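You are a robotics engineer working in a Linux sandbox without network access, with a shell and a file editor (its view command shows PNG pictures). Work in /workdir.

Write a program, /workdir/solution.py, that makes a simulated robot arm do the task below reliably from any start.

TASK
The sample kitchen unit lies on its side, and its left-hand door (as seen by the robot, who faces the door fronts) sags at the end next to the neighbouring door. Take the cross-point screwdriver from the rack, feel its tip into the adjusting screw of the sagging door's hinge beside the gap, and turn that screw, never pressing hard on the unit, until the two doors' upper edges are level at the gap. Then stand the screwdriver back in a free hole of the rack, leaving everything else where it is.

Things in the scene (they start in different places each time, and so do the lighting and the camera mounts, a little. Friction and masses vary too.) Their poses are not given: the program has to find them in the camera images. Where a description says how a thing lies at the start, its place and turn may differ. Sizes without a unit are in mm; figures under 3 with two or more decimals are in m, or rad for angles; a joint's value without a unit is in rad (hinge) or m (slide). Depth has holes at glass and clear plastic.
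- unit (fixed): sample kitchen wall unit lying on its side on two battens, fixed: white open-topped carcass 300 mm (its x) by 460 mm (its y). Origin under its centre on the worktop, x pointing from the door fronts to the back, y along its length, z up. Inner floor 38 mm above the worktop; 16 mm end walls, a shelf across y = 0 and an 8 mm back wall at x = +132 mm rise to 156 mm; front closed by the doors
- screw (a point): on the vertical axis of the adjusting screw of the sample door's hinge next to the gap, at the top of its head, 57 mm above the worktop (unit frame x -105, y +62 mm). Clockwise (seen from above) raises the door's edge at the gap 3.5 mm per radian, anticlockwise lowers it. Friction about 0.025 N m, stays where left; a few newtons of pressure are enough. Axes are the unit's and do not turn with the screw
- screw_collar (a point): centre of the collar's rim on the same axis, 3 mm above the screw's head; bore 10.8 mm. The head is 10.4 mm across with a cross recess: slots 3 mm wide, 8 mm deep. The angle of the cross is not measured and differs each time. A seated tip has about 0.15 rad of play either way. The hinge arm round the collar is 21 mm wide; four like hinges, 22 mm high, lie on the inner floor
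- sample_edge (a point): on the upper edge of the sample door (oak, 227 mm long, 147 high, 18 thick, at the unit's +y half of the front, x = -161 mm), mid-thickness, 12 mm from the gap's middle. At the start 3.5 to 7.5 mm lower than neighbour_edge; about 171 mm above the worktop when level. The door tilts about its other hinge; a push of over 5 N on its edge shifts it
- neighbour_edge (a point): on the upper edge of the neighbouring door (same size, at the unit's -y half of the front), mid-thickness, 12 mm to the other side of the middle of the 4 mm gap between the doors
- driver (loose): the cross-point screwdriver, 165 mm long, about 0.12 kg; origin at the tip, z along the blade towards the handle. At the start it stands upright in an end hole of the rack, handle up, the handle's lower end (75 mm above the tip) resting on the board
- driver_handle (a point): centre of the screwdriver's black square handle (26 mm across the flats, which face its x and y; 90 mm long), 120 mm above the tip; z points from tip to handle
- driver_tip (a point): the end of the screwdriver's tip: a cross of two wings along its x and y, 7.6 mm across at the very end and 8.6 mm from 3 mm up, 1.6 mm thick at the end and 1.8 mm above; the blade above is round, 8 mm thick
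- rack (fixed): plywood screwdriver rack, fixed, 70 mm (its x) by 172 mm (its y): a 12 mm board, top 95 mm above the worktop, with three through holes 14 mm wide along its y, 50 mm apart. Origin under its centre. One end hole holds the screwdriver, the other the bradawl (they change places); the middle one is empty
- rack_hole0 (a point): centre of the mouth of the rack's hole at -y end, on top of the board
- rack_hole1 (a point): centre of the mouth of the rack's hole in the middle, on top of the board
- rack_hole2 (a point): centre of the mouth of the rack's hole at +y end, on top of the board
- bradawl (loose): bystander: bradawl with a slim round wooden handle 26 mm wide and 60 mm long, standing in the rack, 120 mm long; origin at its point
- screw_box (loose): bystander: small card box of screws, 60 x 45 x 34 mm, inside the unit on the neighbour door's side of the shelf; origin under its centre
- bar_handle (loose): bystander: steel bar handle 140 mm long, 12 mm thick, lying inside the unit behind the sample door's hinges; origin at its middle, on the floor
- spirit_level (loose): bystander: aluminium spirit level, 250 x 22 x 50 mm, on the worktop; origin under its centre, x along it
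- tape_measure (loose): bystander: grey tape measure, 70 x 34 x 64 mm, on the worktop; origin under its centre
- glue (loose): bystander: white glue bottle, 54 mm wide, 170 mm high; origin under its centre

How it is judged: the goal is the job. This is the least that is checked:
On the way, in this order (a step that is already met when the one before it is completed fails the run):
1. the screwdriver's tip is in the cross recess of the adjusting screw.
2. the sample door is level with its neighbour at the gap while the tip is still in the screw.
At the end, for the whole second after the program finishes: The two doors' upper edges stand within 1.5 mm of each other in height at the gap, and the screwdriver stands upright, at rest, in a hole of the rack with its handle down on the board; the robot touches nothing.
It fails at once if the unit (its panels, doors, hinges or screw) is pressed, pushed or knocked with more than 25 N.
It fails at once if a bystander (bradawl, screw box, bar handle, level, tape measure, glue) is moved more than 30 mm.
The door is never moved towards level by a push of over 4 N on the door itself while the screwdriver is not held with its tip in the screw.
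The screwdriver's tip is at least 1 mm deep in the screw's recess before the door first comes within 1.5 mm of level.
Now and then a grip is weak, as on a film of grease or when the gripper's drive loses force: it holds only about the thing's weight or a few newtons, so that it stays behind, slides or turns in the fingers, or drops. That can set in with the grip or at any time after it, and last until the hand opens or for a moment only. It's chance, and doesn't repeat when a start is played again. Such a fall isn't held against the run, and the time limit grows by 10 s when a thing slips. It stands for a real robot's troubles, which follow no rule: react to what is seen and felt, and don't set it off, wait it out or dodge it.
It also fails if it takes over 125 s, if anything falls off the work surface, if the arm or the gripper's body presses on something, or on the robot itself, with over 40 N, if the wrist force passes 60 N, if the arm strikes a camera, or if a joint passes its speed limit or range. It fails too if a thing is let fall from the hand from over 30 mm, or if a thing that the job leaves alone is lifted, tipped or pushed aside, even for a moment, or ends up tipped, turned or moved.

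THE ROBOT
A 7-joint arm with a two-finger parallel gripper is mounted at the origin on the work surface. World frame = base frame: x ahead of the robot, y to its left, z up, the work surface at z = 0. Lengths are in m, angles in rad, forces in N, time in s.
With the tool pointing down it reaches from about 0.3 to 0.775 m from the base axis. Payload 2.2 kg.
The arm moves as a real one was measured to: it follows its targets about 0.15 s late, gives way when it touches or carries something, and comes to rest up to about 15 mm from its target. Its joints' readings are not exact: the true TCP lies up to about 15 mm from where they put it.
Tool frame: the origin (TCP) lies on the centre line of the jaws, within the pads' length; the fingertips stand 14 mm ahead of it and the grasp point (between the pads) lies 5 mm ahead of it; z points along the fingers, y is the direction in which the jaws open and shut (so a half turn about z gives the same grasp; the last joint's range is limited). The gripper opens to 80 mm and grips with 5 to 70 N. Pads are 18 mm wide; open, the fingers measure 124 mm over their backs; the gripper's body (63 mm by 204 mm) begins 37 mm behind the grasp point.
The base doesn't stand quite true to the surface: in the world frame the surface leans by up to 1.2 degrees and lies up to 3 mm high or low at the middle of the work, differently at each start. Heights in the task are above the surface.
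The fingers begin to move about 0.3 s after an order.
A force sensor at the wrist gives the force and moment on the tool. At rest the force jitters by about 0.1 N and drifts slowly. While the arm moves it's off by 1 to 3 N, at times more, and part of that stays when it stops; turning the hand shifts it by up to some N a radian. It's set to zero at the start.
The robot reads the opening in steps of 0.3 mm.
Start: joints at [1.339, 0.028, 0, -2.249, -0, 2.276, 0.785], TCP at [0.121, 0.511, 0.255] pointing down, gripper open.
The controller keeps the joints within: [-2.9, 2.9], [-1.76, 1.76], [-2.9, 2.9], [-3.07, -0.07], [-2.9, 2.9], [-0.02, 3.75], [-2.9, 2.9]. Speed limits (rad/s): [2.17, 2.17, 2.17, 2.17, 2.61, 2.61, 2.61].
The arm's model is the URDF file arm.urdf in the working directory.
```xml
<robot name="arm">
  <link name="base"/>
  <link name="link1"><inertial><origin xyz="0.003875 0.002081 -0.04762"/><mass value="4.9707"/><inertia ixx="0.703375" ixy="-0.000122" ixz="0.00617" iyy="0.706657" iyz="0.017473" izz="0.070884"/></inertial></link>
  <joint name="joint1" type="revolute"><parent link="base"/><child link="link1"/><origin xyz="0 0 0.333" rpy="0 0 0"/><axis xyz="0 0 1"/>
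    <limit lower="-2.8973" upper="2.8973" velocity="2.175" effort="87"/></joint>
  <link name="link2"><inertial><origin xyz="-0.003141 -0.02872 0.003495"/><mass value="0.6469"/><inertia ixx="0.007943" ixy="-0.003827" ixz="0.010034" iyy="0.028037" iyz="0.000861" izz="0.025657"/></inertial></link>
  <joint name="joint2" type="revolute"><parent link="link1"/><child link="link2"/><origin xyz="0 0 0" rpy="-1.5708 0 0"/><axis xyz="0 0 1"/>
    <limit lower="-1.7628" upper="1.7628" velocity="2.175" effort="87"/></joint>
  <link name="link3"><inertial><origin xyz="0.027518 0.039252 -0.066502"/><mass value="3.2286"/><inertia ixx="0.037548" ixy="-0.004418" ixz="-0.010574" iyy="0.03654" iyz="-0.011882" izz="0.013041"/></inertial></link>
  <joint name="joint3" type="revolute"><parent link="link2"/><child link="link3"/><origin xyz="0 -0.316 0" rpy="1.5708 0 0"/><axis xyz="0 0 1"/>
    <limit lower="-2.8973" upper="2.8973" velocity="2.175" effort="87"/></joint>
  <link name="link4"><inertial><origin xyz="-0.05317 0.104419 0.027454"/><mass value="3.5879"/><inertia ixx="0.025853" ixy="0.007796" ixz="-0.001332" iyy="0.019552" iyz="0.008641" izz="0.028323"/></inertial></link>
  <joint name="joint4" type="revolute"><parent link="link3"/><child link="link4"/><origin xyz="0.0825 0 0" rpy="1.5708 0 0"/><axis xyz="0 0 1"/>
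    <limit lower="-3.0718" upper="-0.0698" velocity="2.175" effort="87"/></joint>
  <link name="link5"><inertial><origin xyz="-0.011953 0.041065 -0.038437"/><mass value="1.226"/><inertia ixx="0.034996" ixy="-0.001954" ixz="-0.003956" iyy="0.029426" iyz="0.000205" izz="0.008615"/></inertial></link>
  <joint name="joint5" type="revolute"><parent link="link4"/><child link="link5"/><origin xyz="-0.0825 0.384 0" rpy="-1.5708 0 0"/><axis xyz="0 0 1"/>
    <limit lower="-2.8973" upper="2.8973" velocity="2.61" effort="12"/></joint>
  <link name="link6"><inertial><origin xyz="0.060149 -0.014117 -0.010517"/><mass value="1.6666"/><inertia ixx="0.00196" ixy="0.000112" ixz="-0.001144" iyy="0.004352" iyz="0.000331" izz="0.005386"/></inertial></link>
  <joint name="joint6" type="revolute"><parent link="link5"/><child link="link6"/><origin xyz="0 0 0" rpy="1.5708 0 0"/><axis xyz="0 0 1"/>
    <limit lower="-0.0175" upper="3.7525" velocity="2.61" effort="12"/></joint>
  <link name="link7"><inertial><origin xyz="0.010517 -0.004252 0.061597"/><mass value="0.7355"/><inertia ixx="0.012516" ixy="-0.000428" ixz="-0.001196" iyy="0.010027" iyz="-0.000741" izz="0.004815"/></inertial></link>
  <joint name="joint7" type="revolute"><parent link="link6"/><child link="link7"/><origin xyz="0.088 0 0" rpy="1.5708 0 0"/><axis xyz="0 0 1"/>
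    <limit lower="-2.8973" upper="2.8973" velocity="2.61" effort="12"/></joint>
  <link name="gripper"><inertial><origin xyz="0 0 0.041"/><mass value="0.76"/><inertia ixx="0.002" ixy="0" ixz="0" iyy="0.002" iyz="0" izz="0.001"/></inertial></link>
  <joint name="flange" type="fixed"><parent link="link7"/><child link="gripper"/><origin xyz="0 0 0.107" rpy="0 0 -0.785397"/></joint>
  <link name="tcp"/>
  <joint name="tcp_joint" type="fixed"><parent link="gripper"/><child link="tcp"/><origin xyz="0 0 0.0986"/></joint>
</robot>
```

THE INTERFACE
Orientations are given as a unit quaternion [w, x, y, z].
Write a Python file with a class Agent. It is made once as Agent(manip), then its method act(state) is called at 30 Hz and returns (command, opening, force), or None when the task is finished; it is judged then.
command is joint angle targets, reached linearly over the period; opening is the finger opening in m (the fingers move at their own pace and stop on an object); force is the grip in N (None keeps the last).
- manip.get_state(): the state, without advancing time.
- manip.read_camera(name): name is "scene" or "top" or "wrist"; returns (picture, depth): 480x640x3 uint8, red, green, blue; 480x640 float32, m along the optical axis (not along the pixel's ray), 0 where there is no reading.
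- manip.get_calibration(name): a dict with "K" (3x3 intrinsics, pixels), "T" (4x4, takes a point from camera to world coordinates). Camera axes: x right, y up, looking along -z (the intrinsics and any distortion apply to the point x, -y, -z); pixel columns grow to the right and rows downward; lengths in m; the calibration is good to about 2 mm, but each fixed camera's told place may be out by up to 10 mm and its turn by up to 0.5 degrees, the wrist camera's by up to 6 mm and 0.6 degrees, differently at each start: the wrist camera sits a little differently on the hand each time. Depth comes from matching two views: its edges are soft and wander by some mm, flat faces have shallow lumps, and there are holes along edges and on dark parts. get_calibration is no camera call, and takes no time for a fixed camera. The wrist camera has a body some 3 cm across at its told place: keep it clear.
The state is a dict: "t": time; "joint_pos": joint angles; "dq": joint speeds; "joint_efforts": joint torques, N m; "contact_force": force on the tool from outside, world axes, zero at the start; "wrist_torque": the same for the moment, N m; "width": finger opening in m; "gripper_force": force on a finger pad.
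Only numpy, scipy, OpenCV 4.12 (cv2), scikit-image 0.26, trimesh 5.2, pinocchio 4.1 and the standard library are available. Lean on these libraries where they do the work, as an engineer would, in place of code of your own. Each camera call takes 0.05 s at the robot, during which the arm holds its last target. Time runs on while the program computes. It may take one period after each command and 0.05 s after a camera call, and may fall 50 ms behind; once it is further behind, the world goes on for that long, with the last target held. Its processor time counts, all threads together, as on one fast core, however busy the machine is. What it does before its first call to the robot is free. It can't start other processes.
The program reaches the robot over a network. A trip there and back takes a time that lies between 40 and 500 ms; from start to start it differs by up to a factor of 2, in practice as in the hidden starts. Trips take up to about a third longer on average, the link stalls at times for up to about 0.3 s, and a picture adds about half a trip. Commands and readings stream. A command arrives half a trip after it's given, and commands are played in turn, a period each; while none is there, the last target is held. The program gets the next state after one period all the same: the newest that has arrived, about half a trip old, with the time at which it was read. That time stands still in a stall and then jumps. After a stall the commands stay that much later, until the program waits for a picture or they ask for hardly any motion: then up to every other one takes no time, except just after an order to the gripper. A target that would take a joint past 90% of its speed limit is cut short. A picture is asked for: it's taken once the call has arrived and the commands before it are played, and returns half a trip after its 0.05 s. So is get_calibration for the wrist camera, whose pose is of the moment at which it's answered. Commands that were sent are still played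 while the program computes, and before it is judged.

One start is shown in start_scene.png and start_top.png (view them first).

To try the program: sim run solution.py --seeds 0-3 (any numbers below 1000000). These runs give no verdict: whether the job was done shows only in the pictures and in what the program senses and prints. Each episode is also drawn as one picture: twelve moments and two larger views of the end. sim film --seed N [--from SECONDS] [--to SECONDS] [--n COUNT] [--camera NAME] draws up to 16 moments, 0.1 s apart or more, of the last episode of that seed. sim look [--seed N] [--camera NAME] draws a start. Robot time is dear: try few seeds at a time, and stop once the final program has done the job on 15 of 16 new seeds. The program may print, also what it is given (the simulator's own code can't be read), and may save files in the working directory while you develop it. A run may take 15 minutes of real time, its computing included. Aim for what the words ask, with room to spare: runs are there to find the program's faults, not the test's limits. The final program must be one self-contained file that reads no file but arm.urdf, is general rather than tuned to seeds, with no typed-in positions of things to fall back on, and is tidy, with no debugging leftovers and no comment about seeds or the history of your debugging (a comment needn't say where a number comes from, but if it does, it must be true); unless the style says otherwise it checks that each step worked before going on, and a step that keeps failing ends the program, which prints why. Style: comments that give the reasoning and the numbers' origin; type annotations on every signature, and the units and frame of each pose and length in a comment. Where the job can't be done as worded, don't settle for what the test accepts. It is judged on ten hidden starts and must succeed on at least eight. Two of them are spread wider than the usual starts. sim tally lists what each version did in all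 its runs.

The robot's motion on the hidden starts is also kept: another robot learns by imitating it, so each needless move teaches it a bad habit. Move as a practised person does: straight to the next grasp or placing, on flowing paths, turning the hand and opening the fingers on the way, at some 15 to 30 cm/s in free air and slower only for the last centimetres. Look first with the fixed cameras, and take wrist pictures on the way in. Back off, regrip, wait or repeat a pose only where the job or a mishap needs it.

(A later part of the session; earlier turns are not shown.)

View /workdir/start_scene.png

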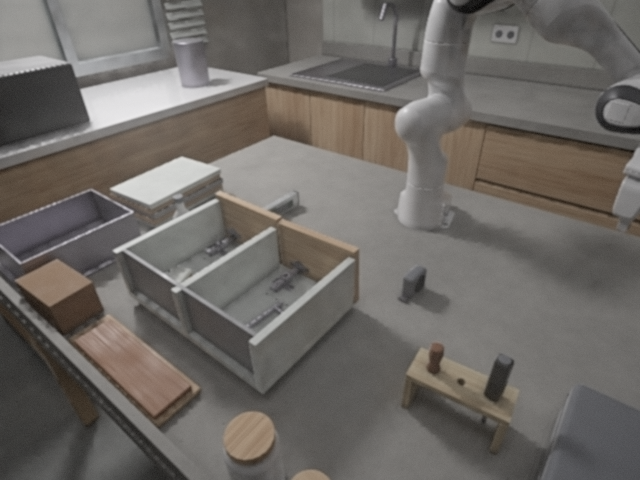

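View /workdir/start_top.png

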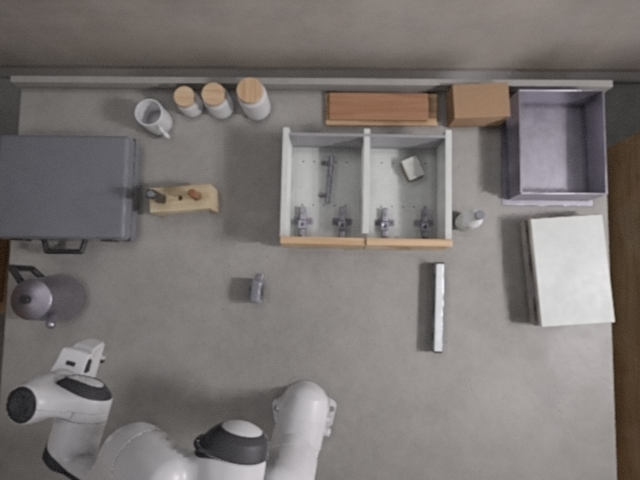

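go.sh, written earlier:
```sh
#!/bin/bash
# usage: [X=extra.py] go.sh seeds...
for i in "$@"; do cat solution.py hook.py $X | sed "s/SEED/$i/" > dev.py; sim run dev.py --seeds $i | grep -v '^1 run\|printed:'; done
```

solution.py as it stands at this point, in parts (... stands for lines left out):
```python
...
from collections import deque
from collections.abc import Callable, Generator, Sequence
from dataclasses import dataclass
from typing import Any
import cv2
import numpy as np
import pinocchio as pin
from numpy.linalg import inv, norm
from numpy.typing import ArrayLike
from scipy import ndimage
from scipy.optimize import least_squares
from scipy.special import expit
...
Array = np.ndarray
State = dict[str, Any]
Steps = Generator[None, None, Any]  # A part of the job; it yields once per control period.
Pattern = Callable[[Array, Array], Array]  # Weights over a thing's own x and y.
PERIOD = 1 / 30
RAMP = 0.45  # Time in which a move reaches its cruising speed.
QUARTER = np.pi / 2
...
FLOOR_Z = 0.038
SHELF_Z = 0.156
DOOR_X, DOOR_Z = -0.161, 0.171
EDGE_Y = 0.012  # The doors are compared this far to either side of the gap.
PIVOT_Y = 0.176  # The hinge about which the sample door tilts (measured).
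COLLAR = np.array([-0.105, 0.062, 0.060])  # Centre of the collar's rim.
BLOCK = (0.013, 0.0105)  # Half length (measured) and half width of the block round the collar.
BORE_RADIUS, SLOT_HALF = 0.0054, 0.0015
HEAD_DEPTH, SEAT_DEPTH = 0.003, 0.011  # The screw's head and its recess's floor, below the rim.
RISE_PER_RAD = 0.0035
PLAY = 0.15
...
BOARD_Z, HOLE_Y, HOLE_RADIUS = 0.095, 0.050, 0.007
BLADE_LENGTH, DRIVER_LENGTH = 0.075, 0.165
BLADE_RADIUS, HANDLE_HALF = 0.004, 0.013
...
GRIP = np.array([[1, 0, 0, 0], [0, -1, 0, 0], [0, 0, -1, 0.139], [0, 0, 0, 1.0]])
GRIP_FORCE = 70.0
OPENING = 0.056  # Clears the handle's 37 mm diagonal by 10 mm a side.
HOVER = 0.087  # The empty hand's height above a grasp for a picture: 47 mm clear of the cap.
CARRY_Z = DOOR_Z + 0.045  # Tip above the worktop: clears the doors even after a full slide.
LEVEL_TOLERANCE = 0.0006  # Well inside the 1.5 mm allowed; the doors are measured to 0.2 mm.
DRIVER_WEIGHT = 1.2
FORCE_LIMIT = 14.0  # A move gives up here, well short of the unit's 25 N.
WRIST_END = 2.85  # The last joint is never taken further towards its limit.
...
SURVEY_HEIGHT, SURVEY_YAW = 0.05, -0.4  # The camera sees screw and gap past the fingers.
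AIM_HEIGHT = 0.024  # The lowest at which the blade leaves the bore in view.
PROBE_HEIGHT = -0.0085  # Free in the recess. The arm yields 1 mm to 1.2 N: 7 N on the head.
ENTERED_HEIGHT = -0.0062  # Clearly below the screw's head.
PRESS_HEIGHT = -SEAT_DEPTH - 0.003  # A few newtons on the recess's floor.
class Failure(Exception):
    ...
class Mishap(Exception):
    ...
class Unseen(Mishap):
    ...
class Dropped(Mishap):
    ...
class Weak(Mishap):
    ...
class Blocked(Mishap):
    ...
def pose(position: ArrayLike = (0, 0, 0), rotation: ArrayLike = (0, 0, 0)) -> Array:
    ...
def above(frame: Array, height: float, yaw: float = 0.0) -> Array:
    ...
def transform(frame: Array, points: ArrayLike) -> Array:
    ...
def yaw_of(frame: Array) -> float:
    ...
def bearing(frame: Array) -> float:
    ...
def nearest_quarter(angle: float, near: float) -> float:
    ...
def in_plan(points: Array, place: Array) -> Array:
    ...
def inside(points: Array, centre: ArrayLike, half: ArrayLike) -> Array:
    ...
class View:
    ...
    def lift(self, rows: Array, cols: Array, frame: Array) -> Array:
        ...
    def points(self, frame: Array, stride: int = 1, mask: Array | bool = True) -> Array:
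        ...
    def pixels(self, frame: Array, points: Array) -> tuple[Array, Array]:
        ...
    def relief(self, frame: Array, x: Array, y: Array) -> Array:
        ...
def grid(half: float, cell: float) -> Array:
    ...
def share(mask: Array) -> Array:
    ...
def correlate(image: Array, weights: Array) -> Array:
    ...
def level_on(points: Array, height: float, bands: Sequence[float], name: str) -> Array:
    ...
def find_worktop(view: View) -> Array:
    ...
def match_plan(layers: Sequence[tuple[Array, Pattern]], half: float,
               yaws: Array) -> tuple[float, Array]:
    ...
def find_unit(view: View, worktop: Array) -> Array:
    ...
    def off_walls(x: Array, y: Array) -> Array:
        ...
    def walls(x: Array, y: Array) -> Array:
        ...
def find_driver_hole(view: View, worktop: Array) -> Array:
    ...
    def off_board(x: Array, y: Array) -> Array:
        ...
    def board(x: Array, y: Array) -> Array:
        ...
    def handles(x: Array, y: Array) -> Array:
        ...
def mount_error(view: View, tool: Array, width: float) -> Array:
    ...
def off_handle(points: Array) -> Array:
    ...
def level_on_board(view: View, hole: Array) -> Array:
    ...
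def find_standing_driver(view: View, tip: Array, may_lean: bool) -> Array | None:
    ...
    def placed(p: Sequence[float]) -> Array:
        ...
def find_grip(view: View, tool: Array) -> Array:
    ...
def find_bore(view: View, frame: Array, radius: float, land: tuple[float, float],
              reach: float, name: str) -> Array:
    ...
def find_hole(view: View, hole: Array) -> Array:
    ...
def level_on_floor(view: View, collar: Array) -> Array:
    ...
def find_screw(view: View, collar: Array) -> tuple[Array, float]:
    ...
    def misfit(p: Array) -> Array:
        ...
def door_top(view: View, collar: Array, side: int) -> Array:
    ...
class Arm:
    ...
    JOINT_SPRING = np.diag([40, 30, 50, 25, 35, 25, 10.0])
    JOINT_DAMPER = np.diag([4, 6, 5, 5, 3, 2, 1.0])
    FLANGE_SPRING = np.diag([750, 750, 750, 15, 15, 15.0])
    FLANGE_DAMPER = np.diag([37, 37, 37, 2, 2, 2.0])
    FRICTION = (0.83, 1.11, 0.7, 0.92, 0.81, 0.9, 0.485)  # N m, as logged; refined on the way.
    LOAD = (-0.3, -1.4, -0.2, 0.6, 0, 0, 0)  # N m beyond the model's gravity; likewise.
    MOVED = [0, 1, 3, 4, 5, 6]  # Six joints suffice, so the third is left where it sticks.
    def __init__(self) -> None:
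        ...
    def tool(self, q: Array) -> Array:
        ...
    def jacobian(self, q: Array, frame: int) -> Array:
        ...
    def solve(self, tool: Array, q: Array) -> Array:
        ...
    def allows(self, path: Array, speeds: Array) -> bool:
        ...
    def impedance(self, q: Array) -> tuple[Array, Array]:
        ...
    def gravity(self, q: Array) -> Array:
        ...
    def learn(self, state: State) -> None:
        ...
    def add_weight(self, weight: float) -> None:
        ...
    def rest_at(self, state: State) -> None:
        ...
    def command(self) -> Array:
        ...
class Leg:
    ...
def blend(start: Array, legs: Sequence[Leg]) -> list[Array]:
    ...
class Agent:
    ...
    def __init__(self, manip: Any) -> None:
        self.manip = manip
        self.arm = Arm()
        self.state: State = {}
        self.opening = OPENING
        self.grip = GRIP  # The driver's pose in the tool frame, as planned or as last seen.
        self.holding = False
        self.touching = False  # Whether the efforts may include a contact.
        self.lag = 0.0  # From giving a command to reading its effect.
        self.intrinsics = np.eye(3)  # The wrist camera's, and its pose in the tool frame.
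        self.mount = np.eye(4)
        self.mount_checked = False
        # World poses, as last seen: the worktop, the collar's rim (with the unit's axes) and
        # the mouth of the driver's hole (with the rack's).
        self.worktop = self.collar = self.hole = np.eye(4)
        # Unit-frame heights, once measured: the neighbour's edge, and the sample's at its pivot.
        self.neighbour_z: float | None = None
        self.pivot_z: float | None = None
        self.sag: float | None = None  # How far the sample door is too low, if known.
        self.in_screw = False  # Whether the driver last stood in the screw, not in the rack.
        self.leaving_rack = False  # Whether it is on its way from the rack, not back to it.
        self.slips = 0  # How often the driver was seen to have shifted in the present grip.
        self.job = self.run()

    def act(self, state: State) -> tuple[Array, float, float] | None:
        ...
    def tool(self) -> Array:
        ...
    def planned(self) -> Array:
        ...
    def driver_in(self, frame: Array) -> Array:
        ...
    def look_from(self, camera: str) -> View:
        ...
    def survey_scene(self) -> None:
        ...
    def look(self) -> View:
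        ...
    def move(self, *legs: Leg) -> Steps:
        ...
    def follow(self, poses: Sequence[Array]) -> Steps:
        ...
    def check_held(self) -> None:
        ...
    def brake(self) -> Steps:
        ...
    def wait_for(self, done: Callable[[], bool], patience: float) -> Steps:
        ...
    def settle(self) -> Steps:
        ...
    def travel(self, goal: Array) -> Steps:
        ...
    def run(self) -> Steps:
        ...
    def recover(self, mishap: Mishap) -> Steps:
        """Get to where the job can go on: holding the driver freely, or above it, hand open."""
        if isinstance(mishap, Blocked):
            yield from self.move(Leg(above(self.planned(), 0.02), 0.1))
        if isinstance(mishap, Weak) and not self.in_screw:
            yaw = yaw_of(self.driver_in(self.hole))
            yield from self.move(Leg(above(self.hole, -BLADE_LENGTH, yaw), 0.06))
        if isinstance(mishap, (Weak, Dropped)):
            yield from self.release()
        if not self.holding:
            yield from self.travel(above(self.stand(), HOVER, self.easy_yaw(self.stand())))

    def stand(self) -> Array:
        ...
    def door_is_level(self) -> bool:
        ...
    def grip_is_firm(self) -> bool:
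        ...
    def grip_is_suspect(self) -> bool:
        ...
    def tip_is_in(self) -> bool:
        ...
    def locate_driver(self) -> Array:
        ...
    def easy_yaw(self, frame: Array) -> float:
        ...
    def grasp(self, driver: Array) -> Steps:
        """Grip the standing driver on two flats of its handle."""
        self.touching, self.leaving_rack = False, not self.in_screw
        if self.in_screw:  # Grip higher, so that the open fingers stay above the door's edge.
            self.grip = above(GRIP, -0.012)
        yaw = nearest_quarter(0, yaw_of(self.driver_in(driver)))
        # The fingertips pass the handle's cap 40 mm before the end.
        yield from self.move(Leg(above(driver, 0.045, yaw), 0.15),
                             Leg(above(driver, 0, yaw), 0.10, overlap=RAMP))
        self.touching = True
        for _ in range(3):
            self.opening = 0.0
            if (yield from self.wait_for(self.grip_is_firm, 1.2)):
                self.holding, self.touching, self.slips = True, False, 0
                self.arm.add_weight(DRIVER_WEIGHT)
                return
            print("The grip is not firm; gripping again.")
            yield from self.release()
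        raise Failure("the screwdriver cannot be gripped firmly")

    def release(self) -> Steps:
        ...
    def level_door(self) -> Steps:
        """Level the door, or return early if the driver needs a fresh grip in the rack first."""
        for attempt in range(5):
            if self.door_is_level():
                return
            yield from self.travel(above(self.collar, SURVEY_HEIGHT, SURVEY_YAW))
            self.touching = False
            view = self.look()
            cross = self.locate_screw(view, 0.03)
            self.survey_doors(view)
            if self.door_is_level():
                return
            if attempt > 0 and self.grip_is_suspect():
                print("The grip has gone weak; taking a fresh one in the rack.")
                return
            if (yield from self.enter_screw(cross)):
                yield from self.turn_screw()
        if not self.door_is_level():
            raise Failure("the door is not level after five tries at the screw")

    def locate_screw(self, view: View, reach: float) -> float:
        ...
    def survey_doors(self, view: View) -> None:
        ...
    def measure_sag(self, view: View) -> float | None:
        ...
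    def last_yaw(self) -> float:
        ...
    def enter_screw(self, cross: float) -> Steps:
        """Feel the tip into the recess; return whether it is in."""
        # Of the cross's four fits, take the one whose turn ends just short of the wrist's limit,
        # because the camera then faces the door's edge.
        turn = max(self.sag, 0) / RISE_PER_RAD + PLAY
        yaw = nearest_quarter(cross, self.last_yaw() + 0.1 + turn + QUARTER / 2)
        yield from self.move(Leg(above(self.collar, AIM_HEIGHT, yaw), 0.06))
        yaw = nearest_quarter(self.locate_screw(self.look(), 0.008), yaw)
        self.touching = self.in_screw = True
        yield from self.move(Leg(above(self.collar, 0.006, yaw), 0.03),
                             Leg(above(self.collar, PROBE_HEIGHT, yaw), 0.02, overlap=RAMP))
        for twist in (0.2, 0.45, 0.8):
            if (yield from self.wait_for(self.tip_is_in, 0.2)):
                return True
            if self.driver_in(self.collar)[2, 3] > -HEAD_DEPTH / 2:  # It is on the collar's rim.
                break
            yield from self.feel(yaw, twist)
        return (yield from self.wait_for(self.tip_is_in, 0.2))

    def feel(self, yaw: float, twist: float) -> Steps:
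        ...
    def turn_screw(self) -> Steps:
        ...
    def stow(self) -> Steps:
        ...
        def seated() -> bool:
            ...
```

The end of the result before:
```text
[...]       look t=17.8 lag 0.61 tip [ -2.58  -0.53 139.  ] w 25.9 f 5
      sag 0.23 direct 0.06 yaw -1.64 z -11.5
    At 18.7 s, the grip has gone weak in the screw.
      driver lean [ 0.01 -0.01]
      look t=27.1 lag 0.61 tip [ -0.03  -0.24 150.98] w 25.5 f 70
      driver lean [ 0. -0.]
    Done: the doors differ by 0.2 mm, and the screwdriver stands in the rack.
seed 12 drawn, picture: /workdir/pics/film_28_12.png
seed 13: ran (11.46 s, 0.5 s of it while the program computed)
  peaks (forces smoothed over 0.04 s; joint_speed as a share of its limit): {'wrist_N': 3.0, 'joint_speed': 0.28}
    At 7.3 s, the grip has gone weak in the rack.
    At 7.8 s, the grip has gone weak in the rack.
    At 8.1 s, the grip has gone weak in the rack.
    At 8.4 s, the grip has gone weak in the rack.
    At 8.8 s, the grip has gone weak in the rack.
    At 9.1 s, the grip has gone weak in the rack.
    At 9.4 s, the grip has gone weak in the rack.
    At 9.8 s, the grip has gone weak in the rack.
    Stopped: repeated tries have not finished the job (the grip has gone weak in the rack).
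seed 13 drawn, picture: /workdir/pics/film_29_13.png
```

```bash
cd /workdir; cat > ed.py <<'E'
s=open('solution.py').read()
def rep(a,b):
    global s
    assert s.count(a)==1,a
    s=s.replace(a,b)
def between(a,b,new):
    global s
    i=s.index(a);j=s.index(b,i);s=s[:i]+new+s[j:]
def save(): open('solution.py','w').write(s)
E
python3 - <<'E'
from ed import *
rep('''            yaw = yaw_of(self.driver_in(self.hole))
            yield from self.move(Leg(above(self.hole, -BLADE_LENGTH, yaw), 0.06))
        if isinstance(mishap, (Weak, Dropped)):
''','''            yaw, self.leaving_rack = yaw_of(self.driver_in(self.hole)), False
            yield from self.move(Leg(above(self.hole, -BLADE_LENGTH, yaw), 0.06))
            yield from self.release()
            yield from self.close()  # The hole has kept the driver in place between the pads.
        elif isinstance(mishap, (Weak, Dropped)):
''')
rep('''        self.touching, self.leaving_rack = False, not self.in_screw
''','''        self.touching = False
''')
rep('''overlap=RAMP))
        self.touching = True
        for _ in range(3):''','''overlap=RAMP))
        yield from self.close()

    def close(self) -> Steps:
        """Close the fingers on the handle between them, again if the grip is not firm."""
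        self.touching, self.leaving_rack = True, not self.in_screw
        for _ in range(3):''')
save()
E
cat inj_screw.py > inj_lean.py; cat >> inj_lean.py <<'E'
    def release(s):
        if s.in_screw and s.ph==1:
            s.ph=2;p=s.planned();yield from s.move(Leg(p@pose(rotation=(0.02,0.07,0))))
        yield from super().release()
E
cat > inj_aim.py <<'E'
_B=Agent
class Agent(_B):
    n=0
    def locate_screw(s,v,r):
        a=super().locate_screw(v,r)
        if r<.01:
            s.n+=1
            if s.n==1: s.collar=s.collar@pose((.003,.002,0))
            if s.n==2: s.collar=s.collar@pose((.0005,-.0005,0));a+=.4
        return a
E
X=inj_rack.py ./go.sh 13; X=inj_lean.py ./go.sh 14; X=inj_aim.py ./go.sh 15
```

```text
seed 13: ran (38.83 s, 0.85 s of it while the program computed)
  peaks (forces smoothed over 0.04 s; joint_speed as a share of its limit): {'wrist_N': 3.55, 'joint_speed': 0.52}
    At 7.2 s, the grip has gone weak in the rack.
    At 11.9 s, the screwdriver has left the fingers.
      look t=21.0 lag 0.54 tip [ -2.72  -1.91 138.99] w 25.5 f 69
      screw moved [-1.01 -6.47  0.19] cross 0.23 tip [ 1.54  8.58 49.37]
      survey sag 6.82
      look t=22.8 lag 0.54 tip [ -2.77  -2.33 138.98] w 25.5 f 69
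      screw moved [0.19 1.91 0.04] cross 0.29 tip [ 0.89 -0.96 24.26]
      look t=28.2 lag 0.54 tip [ -2.44  -1.52 138.99] w 25.5 f 69
      sag 0.39 direct 0.39 yaw -1.82 z -11.3
      look t=32.3 lag 0.54 tip [ -2.72  -1.84 138.99] w 25.5 f 69
    Done: the doors differ by 0.4 mm, and the screwdriver stands in the rack.
seed 13 drawn, picture: /workdir/pics/film_30_13.png
seed 14: ran (31.8 s, 0.86 s of it while the program computed)
  peaks (forces smoothed over 0.04 s; joint_speed as a share of its limit): {'wrist_N': 2.81, 'joint_speed': 0.59}
      driver lean [0. 0.]
      look t=9.6 lag 0.48 tip [ -2.53  -1.93 138.98] w 25.5 f 70
      screw moved [-3.73 -5.29 -0.41] cross 1.39 tip [ 4.06  7.21 50.27]
      survey sag 5.15
      look t=11.3 lag 0.48 tip [ -2.55  -2.05 138.98] w 25.5 f 70
      screw moved [-0.56  0.83  0.06] cross 1.42 tip [ 1.02 -0.23 24.23]
      look t=16.1 lag 0.48 tip [ -2.31  -0.61 139.  ] w 25.9 f 5
      sag 0.15 direct 0.1 yaw -1.78 z -11.9
    At 16.9 s, the grip has gone weak in the screw.
      driver lean [-0.18 -0.21]
      look t=25.5 lag 0.48 tip [  0.19  -0.12 151.21] w 25.5 f 70
      driver lean [ 0. -0.]
    Done: the doors differ by 0.1 mm, and the screwdriver stands in the rack.
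seed 14 drawn, picture: /workdir/pics/film_31_14.png
seed 15: ran (41.08 s, 1.35 s of it while the program computed)
  peaks (forces smoothed over 0.04 s; joint_speed as a share of its limit): {'wrist_N': 7.14, 'joint_speed': 0.66}
      look t=9.2 lag 0.47 tip [ -0.76  -0.07 139.  ] w 25.5 f 70
      screw moved [ 0.5  -6.12  1.2 ] cross 1.49 tip [ 0.7   7.37 48.38]
      survey sag 4.69
      look t=10.9 lag 0.48 tip [ -0.67   0.12 139.  ] w 25.5 f 70
      screw moved [-0.27  0.11  0.  ] cross 1.33 tip [ 0.78  0.25 24.33]
      look t=15.8 lag 0.47 tip [ -0.91   0.17 139.  ] w 25.5 f 70
      screw moved [-2.95 -2.07  0.12] cross 1.43 tip [ 2.36  2.03 51.23]
      survey sag 4.72
      look t=17.5 lag 0.47 tip [ -0.61   0.23 139.  ] w 25.5 f 70
      screw moved [ 0.24 -0.16 -0.12] cross 1.37 tip [ 0.52  0.29 24.  ]
      FEEL 0.2 [ 0.57  0.2  -3.6 ] [-0.91 -0.35  4.11]
      FEEL 0.45 [ 0.63  0.66 -3.6 ] [-1.21 -0.54  3.9 ]
      look t=29.2 lag 0.47 tip [ -1.21   0.   139.  ] w 25.5 f 70
      sag 1.18 direct None yaw -1.30 z -11.0
      look t=30.8 lag 0.47 tip [ -0.41   0.32 139.  ] w 25.5 f 70
      sag 0.0 direct 0.08 yaw -1.64 z -11.0
      look t=34.7 lag 0.47 tip [ -0.5    0.07 139.  ] w 25.5 f 70
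    Done: the doors differ by 0.0 mm, and the screwdriver stands in the rack.
seed 15 drawn, picture: /workdir/pics/film_32_15.png
```

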